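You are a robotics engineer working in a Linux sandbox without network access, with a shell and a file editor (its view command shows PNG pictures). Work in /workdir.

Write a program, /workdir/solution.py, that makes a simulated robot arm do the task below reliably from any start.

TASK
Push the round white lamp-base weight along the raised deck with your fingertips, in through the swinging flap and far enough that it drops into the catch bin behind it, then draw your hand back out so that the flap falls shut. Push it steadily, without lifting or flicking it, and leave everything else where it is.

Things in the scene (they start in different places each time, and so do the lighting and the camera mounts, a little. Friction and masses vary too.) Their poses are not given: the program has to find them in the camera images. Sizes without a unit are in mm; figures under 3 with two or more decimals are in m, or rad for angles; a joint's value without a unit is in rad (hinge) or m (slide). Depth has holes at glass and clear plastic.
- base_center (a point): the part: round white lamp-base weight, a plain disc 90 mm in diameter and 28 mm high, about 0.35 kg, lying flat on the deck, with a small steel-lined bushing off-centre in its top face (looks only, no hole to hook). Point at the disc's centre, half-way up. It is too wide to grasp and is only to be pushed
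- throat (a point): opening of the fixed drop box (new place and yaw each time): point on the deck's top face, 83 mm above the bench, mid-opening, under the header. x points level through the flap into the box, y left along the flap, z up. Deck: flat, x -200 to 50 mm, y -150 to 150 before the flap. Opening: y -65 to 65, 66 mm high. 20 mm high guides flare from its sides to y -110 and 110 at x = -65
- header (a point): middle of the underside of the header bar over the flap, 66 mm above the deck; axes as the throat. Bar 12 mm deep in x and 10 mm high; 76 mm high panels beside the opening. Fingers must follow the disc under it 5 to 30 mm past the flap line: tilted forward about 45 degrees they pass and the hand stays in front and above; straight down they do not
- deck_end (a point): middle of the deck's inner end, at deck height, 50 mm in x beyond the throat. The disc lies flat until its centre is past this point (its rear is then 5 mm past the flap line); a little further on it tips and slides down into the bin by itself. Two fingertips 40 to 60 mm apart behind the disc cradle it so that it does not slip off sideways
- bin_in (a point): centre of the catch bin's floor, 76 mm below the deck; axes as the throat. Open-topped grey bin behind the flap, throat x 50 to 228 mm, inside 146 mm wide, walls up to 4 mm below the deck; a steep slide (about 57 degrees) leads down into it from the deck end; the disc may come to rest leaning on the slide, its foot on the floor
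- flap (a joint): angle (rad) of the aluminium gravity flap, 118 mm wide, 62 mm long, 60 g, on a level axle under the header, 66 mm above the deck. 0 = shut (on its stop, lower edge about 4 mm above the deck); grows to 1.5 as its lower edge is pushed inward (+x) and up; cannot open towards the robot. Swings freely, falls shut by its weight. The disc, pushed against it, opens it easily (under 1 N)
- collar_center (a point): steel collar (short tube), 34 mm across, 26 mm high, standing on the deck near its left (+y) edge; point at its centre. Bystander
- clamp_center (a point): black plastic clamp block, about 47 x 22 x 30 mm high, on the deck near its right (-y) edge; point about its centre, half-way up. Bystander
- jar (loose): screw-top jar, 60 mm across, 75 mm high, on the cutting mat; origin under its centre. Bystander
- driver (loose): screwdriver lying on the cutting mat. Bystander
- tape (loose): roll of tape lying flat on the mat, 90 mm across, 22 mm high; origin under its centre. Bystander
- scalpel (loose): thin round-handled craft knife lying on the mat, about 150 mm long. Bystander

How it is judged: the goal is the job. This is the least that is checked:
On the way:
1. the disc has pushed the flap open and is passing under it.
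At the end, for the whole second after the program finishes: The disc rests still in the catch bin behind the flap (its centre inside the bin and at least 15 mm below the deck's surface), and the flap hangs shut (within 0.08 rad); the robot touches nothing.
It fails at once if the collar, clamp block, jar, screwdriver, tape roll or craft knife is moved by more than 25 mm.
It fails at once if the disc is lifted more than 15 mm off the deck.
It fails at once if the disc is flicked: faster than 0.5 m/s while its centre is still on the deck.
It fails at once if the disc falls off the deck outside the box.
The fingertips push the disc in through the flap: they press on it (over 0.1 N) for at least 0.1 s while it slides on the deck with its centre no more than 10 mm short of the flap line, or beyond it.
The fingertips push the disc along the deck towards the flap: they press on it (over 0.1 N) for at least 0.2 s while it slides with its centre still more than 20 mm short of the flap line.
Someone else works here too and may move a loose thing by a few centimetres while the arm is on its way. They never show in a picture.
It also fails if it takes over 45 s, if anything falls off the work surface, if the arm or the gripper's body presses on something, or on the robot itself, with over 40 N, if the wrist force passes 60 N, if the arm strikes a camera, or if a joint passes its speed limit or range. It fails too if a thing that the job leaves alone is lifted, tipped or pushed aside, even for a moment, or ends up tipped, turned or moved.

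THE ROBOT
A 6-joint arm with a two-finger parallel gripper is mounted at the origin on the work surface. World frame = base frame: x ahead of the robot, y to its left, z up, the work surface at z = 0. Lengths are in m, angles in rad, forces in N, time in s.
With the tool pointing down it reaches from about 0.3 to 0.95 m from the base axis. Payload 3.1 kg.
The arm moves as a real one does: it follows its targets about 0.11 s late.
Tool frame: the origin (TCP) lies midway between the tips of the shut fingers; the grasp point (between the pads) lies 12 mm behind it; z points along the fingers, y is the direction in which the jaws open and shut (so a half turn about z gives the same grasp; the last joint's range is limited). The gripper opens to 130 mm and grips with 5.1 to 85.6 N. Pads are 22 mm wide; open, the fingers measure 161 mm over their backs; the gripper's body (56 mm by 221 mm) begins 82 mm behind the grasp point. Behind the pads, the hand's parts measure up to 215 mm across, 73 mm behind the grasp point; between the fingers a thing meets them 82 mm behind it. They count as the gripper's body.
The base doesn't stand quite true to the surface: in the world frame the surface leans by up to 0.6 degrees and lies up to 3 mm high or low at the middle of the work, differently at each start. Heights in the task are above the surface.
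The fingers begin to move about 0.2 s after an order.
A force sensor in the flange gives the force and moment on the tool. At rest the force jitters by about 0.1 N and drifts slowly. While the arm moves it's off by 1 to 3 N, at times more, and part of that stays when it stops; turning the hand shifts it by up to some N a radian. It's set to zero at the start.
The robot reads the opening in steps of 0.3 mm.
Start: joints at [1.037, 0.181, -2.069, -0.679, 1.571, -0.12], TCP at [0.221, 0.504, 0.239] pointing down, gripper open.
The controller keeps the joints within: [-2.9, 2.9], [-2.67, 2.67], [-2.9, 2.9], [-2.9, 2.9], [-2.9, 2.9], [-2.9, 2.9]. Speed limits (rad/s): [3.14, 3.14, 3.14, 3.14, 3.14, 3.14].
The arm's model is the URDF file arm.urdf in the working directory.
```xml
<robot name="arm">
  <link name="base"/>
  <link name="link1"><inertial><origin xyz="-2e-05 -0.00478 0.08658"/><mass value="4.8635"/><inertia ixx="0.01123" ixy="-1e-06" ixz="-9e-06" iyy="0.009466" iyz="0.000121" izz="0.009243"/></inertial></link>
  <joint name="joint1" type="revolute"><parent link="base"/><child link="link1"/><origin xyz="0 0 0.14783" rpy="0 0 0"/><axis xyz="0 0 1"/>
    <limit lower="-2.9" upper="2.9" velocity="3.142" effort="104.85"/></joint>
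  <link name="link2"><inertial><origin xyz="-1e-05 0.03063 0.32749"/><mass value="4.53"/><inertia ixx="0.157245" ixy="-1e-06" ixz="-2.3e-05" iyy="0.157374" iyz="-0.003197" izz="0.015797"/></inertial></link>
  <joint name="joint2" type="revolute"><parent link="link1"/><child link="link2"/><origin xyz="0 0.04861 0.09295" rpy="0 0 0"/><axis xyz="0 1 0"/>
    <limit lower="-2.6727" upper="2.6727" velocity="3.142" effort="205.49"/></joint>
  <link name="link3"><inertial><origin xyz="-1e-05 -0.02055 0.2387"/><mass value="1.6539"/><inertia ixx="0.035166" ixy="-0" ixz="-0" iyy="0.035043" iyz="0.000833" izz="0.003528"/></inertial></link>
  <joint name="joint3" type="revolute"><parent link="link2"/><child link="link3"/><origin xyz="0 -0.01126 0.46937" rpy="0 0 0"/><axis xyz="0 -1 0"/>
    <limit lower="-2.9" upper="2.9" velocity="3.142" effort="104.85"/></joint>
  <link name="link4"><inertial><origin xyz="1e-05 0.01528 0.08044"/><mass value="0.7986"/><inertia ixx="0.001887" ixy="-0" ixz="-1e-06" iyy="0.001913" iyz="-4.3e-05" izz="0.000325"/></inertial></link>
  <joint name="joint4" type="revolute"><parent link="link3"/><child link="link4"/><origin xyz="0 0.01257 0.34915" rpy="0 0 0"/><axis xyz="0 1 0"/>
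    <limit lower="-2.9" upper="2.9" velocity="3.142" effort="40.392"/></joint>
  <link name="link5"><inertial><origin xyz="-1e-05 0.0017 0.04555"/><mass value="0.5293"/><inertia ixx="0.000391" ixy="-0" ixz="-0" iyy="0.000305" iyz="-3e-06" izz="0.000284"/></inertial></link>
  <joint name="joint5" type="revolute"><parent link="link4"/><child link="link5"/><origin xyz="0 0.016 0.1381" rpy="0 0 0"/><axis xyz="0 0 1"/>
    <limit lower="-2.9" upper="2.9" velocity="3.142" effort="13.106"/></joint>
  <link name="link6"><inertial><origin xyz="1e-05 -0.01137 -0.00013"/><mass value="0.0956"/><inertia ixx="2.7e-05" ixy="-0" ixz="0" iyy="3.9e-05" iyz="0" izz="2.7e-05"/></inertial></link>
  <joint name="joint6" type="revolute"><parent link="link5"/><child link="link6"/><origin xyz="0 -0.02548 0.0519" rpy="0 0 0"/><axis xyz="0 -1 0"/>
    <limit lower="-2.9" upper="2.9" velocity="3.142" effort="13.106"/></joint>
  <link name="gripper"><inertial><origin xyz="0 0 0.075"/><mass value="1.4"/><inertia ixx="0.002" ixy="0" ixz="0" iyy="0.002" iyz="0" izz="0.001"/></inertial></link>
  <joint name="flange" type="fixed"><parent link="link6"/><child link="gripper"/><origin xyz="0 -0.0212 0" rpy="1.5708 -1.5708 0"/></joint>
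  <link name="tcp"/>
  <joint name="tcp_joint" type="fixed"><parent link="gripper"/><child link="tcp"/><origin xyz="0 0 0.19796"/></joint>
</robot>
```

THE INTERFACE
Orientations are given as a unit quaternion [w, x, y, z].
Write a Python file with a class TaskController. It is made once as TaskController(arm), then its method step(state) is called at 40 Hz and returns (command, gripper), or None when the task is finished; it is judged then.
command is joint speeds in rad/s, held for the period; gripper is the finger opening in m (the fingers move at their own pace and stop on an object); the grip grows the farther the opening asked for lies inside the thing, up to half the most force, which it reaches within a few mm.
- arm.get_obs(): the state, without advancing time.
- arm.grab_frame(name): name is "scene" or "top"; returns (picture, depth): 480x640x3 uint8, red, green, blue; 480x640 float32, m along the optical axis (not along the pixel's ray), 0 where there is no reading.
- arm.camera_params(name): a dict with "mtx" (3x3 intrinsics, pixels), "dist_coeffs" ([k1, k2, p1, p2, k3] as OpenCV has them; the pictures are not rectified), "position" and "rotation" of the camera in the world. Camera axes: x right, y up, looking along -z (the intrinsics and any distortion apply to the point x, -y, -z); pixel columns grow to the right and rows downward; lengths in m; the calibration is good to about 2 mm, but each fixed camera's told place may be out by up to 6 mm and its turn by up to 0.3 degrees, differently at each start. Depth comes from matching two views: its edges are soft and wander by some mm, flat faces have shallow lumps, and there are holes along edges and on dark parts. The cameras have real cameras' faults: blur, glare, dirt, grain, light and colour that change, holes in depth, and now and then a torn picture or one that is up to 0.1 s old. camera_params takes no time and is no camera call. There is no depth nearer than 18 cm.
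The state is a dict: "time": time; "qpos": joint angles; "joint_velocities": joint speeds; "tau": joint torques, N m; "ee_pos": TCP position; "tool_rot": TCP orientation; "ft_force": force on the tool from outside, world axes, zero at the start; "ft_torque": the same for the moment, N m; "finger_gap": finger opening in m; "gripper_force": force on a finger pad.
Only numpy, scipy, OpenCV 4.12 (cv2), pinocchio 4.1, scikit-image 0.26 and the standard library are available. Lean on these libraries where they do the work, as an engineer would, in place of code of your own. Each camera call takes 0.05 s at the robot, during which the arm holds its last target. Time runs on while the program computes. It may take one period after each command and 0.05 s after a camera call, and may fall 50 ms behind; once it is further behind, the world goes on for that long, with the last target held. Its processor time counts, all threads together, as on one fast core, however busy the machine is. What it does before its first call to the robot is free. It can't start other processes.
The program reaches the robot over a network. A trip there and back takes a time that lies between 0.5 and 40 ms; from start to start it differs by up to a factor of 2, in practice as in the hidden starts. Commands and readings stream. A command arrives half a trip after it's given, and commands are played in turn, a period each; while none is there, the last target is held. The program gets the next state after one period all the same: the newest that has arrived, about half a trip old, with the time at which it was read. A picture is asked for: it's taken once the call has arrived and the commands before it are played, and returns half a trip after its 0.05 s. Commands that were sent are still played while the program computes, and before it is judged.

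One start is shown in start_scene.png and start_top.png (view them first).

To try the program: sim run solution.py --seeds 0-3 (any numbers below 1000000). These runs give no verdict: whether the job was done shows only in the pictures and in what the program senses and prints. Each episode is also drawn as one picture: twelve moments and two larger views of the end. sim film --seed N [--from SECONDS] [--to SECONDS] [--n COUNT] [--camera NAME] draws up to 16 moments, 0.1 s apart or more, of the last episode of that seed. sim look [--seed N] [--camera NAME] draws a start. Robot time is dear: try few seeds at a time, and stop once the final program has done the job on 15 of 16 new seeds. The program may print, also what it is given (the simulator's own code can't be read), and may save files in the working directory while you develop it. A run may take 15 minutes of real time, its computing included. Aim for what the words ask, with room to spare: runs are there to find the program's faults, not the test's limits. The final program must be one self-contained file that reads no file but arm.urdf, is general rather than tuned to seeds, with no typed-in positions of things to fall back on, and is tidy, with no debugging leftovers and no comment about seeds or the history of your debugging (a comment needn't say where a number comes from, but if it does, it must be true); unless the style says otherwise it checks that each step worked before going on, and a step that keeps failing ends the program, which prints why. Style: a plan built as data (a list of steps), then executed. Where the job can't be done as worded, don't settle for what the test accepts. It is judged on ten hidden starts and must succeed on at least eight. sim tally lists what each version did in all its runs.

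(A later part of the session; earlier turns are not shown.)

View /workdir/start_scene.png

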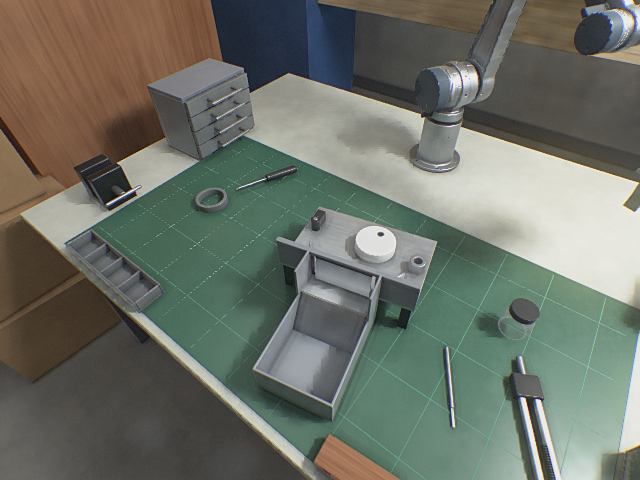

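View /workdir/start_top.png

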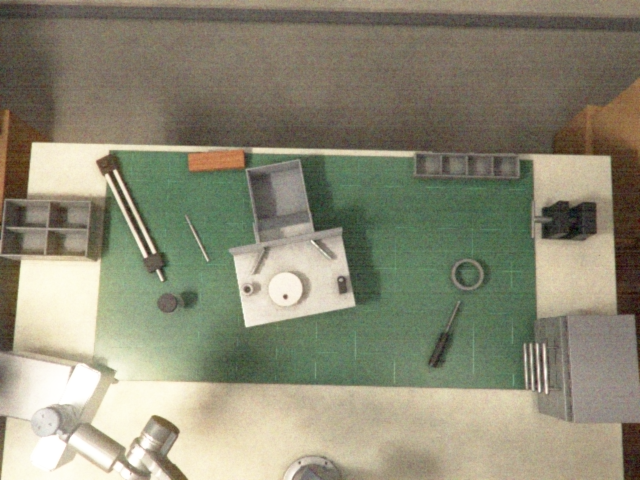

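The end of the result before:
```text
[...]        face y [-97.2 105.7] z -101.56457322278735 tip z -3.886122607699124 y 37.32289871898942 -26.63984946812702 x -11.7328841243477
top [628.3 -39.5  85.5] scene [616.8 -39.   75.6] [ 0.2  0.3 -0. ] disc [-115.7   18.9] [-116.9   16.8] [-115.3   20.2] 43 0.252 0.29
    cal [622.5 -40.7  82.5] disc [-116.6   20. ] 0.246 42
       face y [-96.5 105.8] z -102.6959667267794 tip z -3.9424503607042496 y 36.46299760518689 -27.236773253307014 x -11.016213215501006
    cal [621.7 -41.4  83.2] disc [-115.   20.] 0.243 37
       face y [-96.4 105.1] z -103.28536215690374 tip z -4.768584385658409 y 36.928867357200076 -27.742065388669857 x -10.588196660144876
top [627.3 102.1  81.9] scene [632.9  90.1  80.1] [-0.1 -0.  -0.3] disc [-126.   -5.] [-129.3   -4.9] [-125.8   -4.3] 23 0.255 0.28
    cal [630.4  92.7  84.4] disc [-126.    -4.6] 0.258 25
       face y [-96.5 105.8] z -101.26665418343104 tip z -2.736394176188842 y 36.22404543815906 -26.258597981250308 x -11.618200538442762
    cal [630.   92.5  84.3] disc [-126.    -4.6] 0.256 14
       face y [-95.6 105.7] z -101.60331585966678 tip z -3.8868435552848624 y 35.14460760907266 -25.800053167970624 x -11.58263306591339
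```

```bash
cd /workdir; cat > tail_log.py <<'E'


import pickle, time
_Base = TaskController
class TaskController(_Base):
    def __init__(s, arm):
        s.robot = Robot(); s.job = Job(arm, s.robot); s.log = []; s.name = ''
        def wrap(st):
            def act(job):
                s.name = st.name
                yield from st.action(job)
            return Step(st.name, act, st.check, st.recover, st.retry_from)
        s.commands = s.execute([wrap(st) for st in PLAN], s.job)
    def step(s, state):
        out = _Base.step(s, state)
        j = s.job
        s.log.append((s.name, state, None if j.throat is None else j.throat.homogeneous, j.disc))
        if out is None:
            L = j.scene.box_cloud(); c = bin_contents(L)
            print('cal', (1e3*(j.throat.translation-j.scene.throat.translation)).round(1), 'throat', j.throat.translation.round(4), 'disc', j.disc.round(3), 'bin', len(c), j.empty_bin, np.median(c,0).round(3), 'flap', round(flap_lean(L)-j.shut_lean,3))
            pickle.dump(s.log, open('data/l_%d.pkl' % time.time_ns(), 'wb'))
        return out
E
cat > showlog.py <<'E'
import pickle,glob,sys,numpy as np
np.set_printoptions(precision=1,suppress=True)
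for f in sorted(glob.glob('data/l_*'))[-int(sys.argv[1]):]:
    print(f)
    for n,st,F,d in pickle.load(open(f,'rb'))[::10]:
        if n in('lower','push','let drop','withdraw','probe'): print(n,round(st['time'],2),(st['ee_pos']-F[:3,3])@F[:3,:3]*1e3,st['ft_force']@F[:3,:3],round(st['finger_gap']*1e3,1))
E
cat solution.py tail_log.py > dev.py; sim run dev.py --seeds 1-2; python showlog.py 2
```

```text
seed 1: ran (27.47 s, 0.24 s of it while the program computed)
  peaks (forces smoothed over 0.04 s; joint_speed as a share of its limit): {'wrist_N': 2.23, 'joint_speed': 0.52}
  printed:
    Done: the disc is in the bin and the flap is shut.
    cal [-2.1  0.7  4.3] throat [0.6307 0.0911 0.0843] disc [-0.126 -0.004] bin 1803 19 [ 0.159  0.006 -0.048] flap -0.012
seed 2: ran (27.05 s, 0.28 s of it while the program computed)
  peaks (forces smoothed over 0.04 s; joint_speed as a share of its limit): {'wrist_N': 1.88, 'joint_speed': 0.52}
  printed:
    Done: the disc is in the bin and the flap is shut.
    cal [ 4.9 -2.6  7.2] throat [ 0.6217 -0.0415  0.0828] disc [-0.115  0.02 ] bin 1187 46 [ 0.104  0.012 -0.023] flap -0.002
seed 1 drawn, picture: /workdir/pics/film_11_1.png
seed 2 drawn, picture: /workdir/pics/film_11_2.png
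2 run
data/l_1799219645882020082.pkl
lower 10.12 [-179.3   26.3   59.9] [-1.3  1.3 -0.7] 52.1
lower 10.37 [-179.    26.3   60. ] [-2.   1.1 -0.2] 52.1
lower 10.62 [-178.4   26.4   54.5] [-1.2  1.3  0. ] 52.1
lower 10.87 [-178.9   26.1   46.3] [-1.5  1.1  0. ] 52.1
lower 11.12 [-179.    25.9   38.7] [-1.8  1.5  0.4] 52.1
lower 11.37 [-179.    26.    31.3] [-1.2  1.   0.3] 52.1
lower 11.62 [-179.1   26.2   23.9] [-1.2  1.8 -0.1] 52.1
lower 11.87 [-179.1   26.2   17.1] [-0.8  1.6  0.2] 52.1
lower 12.12 [-179.1   26.2   14.3] [-1.   1.5  0.1] 52.1
lower 12.37 [-179.1   26.3   14.2] [-1.4  1.3  0. ] 52.1
push 13.17 [-179.1   26.2   14.1] [-1.2  1.4  0.6] 52.1
push 13.42 [-177.1   26.3   13.6] [-1.7  1.1  0. ] 52.1
push 13.67 [-169.7   25.5   13.9] [-1.3  1.4 -0.1] 52.1
push 13.92 [-162.1   24.6   14. ] [-1.4  1.7 -0.1] 52.1
push 14.17 [-154.9   23.5   13.9] [-1.9  1.3  0.4] 52.1
push 14.42 [-147.4   22.1   13.9] [-2.1  1.9 -0.2] 52.1
push 14.67 [-140.1   20.3   13.9] [-2.2  2.5  0.4] 52.1
push 14.92 [-132.8   18.5   13.9] [-3.1  1.5 -0.2] 52.1
push 15.17 [-125.6   16.6   13.9] [-3.1  1.9 -0.3] 52.1
push 15.42 [-118.3   14.8   14. ] [-2.2  1.7  0. ] 52.1
push 15.67 [-111.   13.   14.] [-2.2  2.2  0. ] 52.1
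push 15.92 [-103.7   11.2   14. ] [-3.1  2.4  0.2] 52.1
push 16.17 [-96.5   9.4  14. ] [-2.7  1.5 -0.2] 52.1
push 16.42 [-89.2   7.5  14. ] [-2.5  1.7  0.2] 52.1
push 16.67 [-81.9   5.7  14. ] [-2.6  1.7 -0.8] 52.1
push 16.92 [-74.7   3.9  13.9] [-2.4  1.2  0.4] 52.1
push 17.17 [-67.4   2.1  13.9] [-3.6  1.4 -0.1] 52.1
push 17.42 [-60.1   0.5  13.9] [-3.   1.8 -0.2] 52.1
push 17.67 [-52.7  -0.   13.9] [-3.2  1.2 -0.4] 52.1
push 17.92 [-45.2  -0.   13.9] [-3.   0.8  0.1] 52.1
push 18.17 [-37.7   0.   13.9] [-2.5  1.4 -0. ] 52.1
push 18.42 [-30.2  -0.   14. ] [-3.1  1.  -0.3] 52.1
push 18.67 [-22.7  -0.   14. ] [-2.4  1.4 -0.2] 52.1
push 18.92 [-15.2  -0.   13.9] [-3.   1.5 -0.2] 52.1
push 19.17 [-7.7 -0.  13.9] [-3.1  1.4  0.1] 52.1
push 19.42 [-0.2 -0.  14. ] [-2.9  1.3 -0.6] 52.1
push 19.67 [ 7.3  0.  14.1] [-2.8  1.1  0.7] 52.1
push 19.92 [14.5  0.  14.1] [-3.2  1.5  1.3] 52.1
push 20.17 [17.8 -0.1 13.9] [-1.9  0.9 -0.2] 52.1
push 20.42 [17.8 -0.  13.9] [-2.7  1.2 -0.3] 52.1
let drop 20.67 [17.8 -0.  13.9] [-1.8  1.1 -0.5] 52.1
withdraw 21.47 [17.8 -0.  13.9] [-2.   1.4 -0.5] 52.1
withdraw 21.72 [17.7 -0.1 13.8] [-1.3  1.1  0.6] 52.1
withdraw 21.97 [ 9.2 -0.7 13.4] [-1.3  0.7  0.1] 52.1
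withdraw 22.22 [-5.6 -0.3 14. ] [-0.5  1.6  0.1] 52.1
withdraw 22.47 [-20.7   0.   14.1] [-1.   1.  -0.5] 52.1
withdraw 22.72 [-35.8   0.   14. ] [-1.   1.8 -0.1] 52.1
withdraw 22.97 [-50.8   0.   14. ] [-1.5  1.1 -0.4] 52.1
withdraw 23.22 [-65.7   0.   14. ] [-0.8  1.8 -0.1] 52.1
withdraw 23.47 [-76.7   0.1  17.8] [-1.7  1.  -0.4] 52.1
withdraw 23.72 [-81.1   0.   29. ] [-1.7  1.2 -0. ] 52.1
withdraw 23.97 [-80.2   0.3  44.5] [-1.9  0.8 -1. ] 52.1
withdraw 24.22 [-79.9   0.5  56.6] [-1.4  1.6  0. ] 52.1
withdraw 24.47 [-79.9   0.5  59.9] [-1.3  0.9 -0.4] 52.1
data/l_1799219647301007377.pkl
lower 10.46 [-189.7   -4.8   60. ] [-1.9  6.2  0. ] 52.1
lower 10.71 [-190.1   -4.5   58.9] [-1.7  5.9  0.5] 52.1
lower 10.96 [-189.8   -4.7   52.1] [-1.6  6.5  1.2] 52.1
lower 11.21 [-189.8   -4.7   44.4] [-2.1  6.   1.2] 52.1
lower 11.46 [-189.8   -4.8   36.9] [-1.8  6.1  0.9] 52.1
lower 11.71 [-189.8   -4.7   29.5] [-2.   5.8  0.5] 52.1
lower 11.96 [-189.8   -4.7   22.1] [-1.8  5.9  1.2] 52.1
lower 12.21 [-189.8   -4.7   16. ] [-1.9  6.5  0.9] 52.1
lower 12.46 [-189.8   -4.7   14.1] [-2.3  6.   1. ] 52.1
push 12.71 [-189.8   -4.7   14.1] [-1.8  6.   1.4] 52.1
push 13.45 [-189.8   -4.5   13.9] [-2.   5.7  1.1] 52.1
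push 13.7 [-185.9   -4.5   13.7] [-2.3  6.1 -0. ] 52.1
push 13.95 [-178.5   -4.5   13.9] [-2.5  6.3  0.3] 52.1
push 14.2 [-171.1   -4.4   13.9] [-3.   6.1  1. ] 52.1
push 14.45 [-163.7   -4.3   13.9] [-4.1  6.2  0.4] 52.1
push 14.7 [-156.2   -3.9   13.9] [-2.8  5.8  0.4] 52.1
push 14.95 [-148.7   -3.5   13.9] [-3.7  6.   0.1] 52.1
push 15.2 [-141.2   -3.3   13.9] [-3.4  5.7 -0.4] 52.1
push 15.45 [-133.7   -3.    13.9] [-3.5  5.7  0.1] 52.1
push 15.7 [-126.2   -2.7   13.9] [-3.7  5.6 -0.6] 52.1
push 15.95 [-118.7   -2.4   13.9] [-3.5  5.9 -0.2] 52.1
push 16.2 [-111.3   -2.1   13.9] [-3.9  6.3 -0.3] 52.1
push 16.45 [-103.8   -1.8   14. ] [-3.   6.1 -0.4] 52.1
push 16.7 [-96.3  -1.5  14. ] [-3.6  6.2 -0.3] 52.1
push 16.95 [-88.9  -1.2  14. ] [-3.7  5.9 -0.1] 52.1
push 17.2 [-81.4  -0.9  14. ] [-3.1  6.3 -0.8] 52.1
push 17.45 [-74.   -0.6  13.9] [-3.3  6.4 -0.1] 52.1
push 17.7 [-66.5  -0.3  13.9] [-3.   6.6 -1. ] 52.1
push 17.95 [-59.   -0.1  13.9] [-3.5  6.4 -0.7] 52.1
push 18.2 [-51.5   0.   13.9] [-3.2  5.9 -0.3] 52.1
push 18.45 [-44.   -0.   13.9] [-4.   6.6 -0.6] 52.1
push 18.7 [-36.6  -0.   14. ] [-3.1  6.1 -0.5] 52.1
push 18.95 [-29.  -0.  14.] [-2.9  5.9 -1.1] 52.1
push 19.2 [-21.6  -0.   14. ] [-3.5  6.1 -0.5] 52.1
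push 19.45 [-14.1  -0.   14. ] [-3.4  5.4 -0.5] 52.1
push 19.7 [-6.6 -0.  14. ] [-3.9  5.8 -0.2] 52.1
push 19.95 [ 0.9 -0.  14.1] [-3.5  6.2  0.3] 52.1
push 20.2 [ 8.4 -0.  14.1] [-3.6  6.7  1.8] 52.1
push 20.45 [15.2 -0.  14.2] [-2.9  6.2  1.7] 52.1
push 20.7 [17.9  0.  13.9] [-2.   6.   0.8] 52.1
push 20.95 [17.8 -0.  13.9] [-2.5  5.9  0.1] 52.1
let drop 21.2 [17.8 -0.  13.9] [-2.2  6.1  0.4] 52.1
withdraw 21.95 [17.8 -0.  13.9] [-2.1  5.9  0.2] 52.1
withdraw 22.2 [17.3  0.2 13.6] [-1.8  5.4  0.7] 52.1
withdraw 22.45 [ 7.4  1.9 13.6] [-1.3  5.9  0.1] 52.1
withdraw 22.7 [-7.6  0.7 14. ] [-1.8  5.6  0.5] 52.1
withdraw 22.95 [-22.8  -0.1  14.1] [-1.   6.5  1.2] 52.1
withdraw 23.2 [-37.8  -0.1  14. ] [-0.8  6.3  0.4] 52.1
withdraw 23.45 [-52.8  -0.1  14. ] [-1.5  6.7  0.7] 52.1
withdraw 23.7 [-67.7  -0.1  14.1] [-1.4  6.4 -0.1] 52.1
withdraw 23.95 [-77.2  -0.6  19. ] [-1.1  6.8 -0.1] 52.1
withdraw 24.2 [-81.2  -0.7  31. ] [-1.9  6.1  0.7] 52.1
withdraw 24.45 [-80.4  -0.7  46.6] [-1.9  5.9  0.6] 52.1
withdraw 24.7 [-80.2  -0.1  57.6] [-1.7  6.6  0.4] 52.1
withdraw 24.95 [-80.2   0.2  60. ] [-1.9  6.1  0.2] 52.1
```

View /workdir/pics/film_11_2.png

```bash
cd /workdir; sim film --seed 1 --from 19 --to 23.5 --n 12 --camera scene
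```

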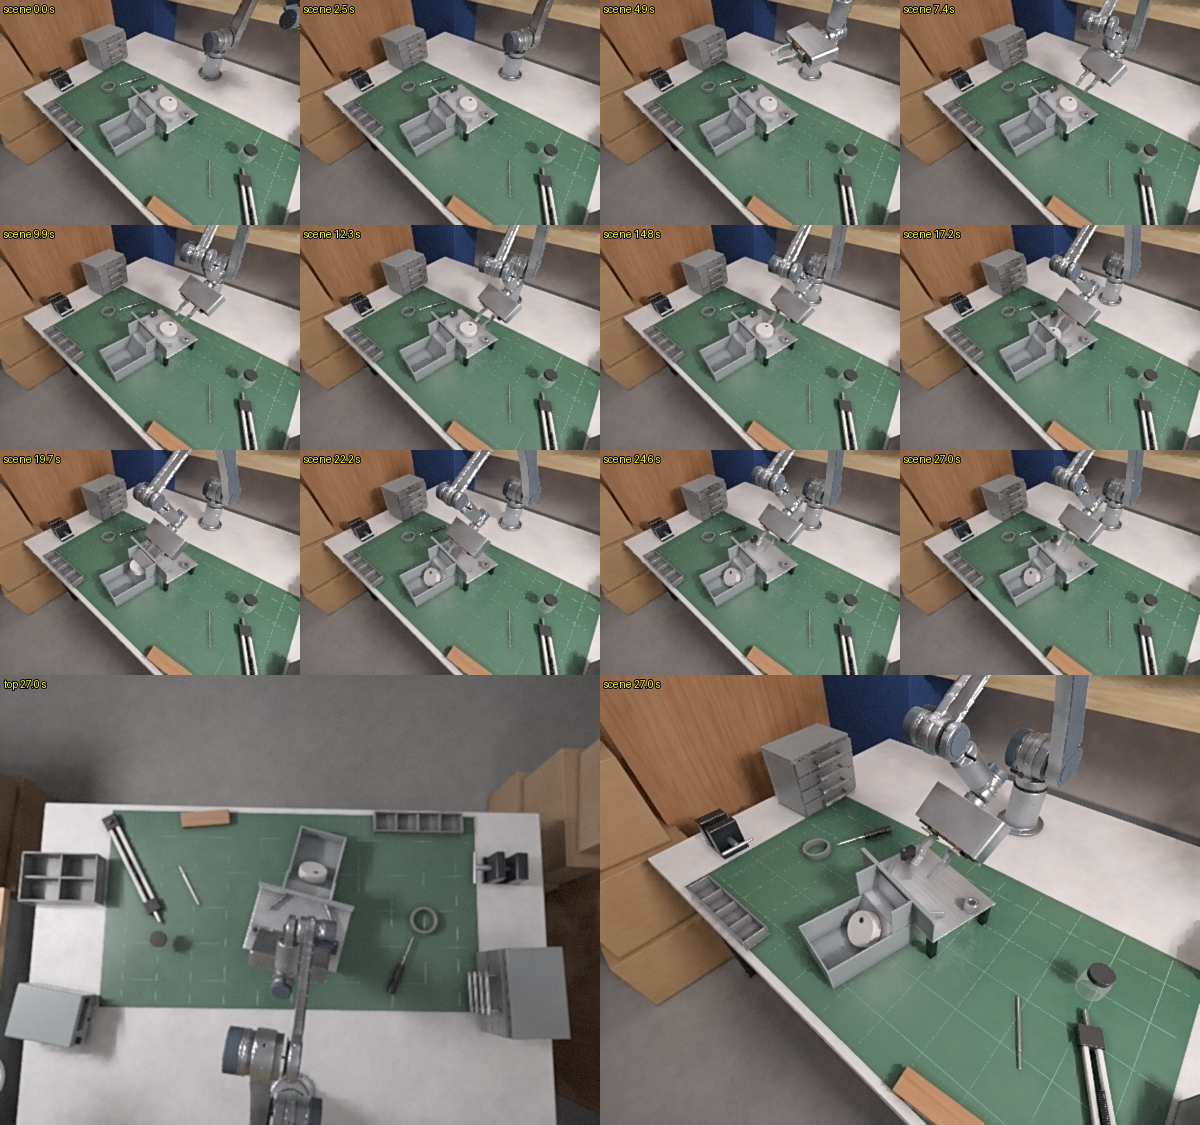

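```text
picture: /workdir/pics/part_0_1.png
```

View /workdir/pics/part_0_1.png

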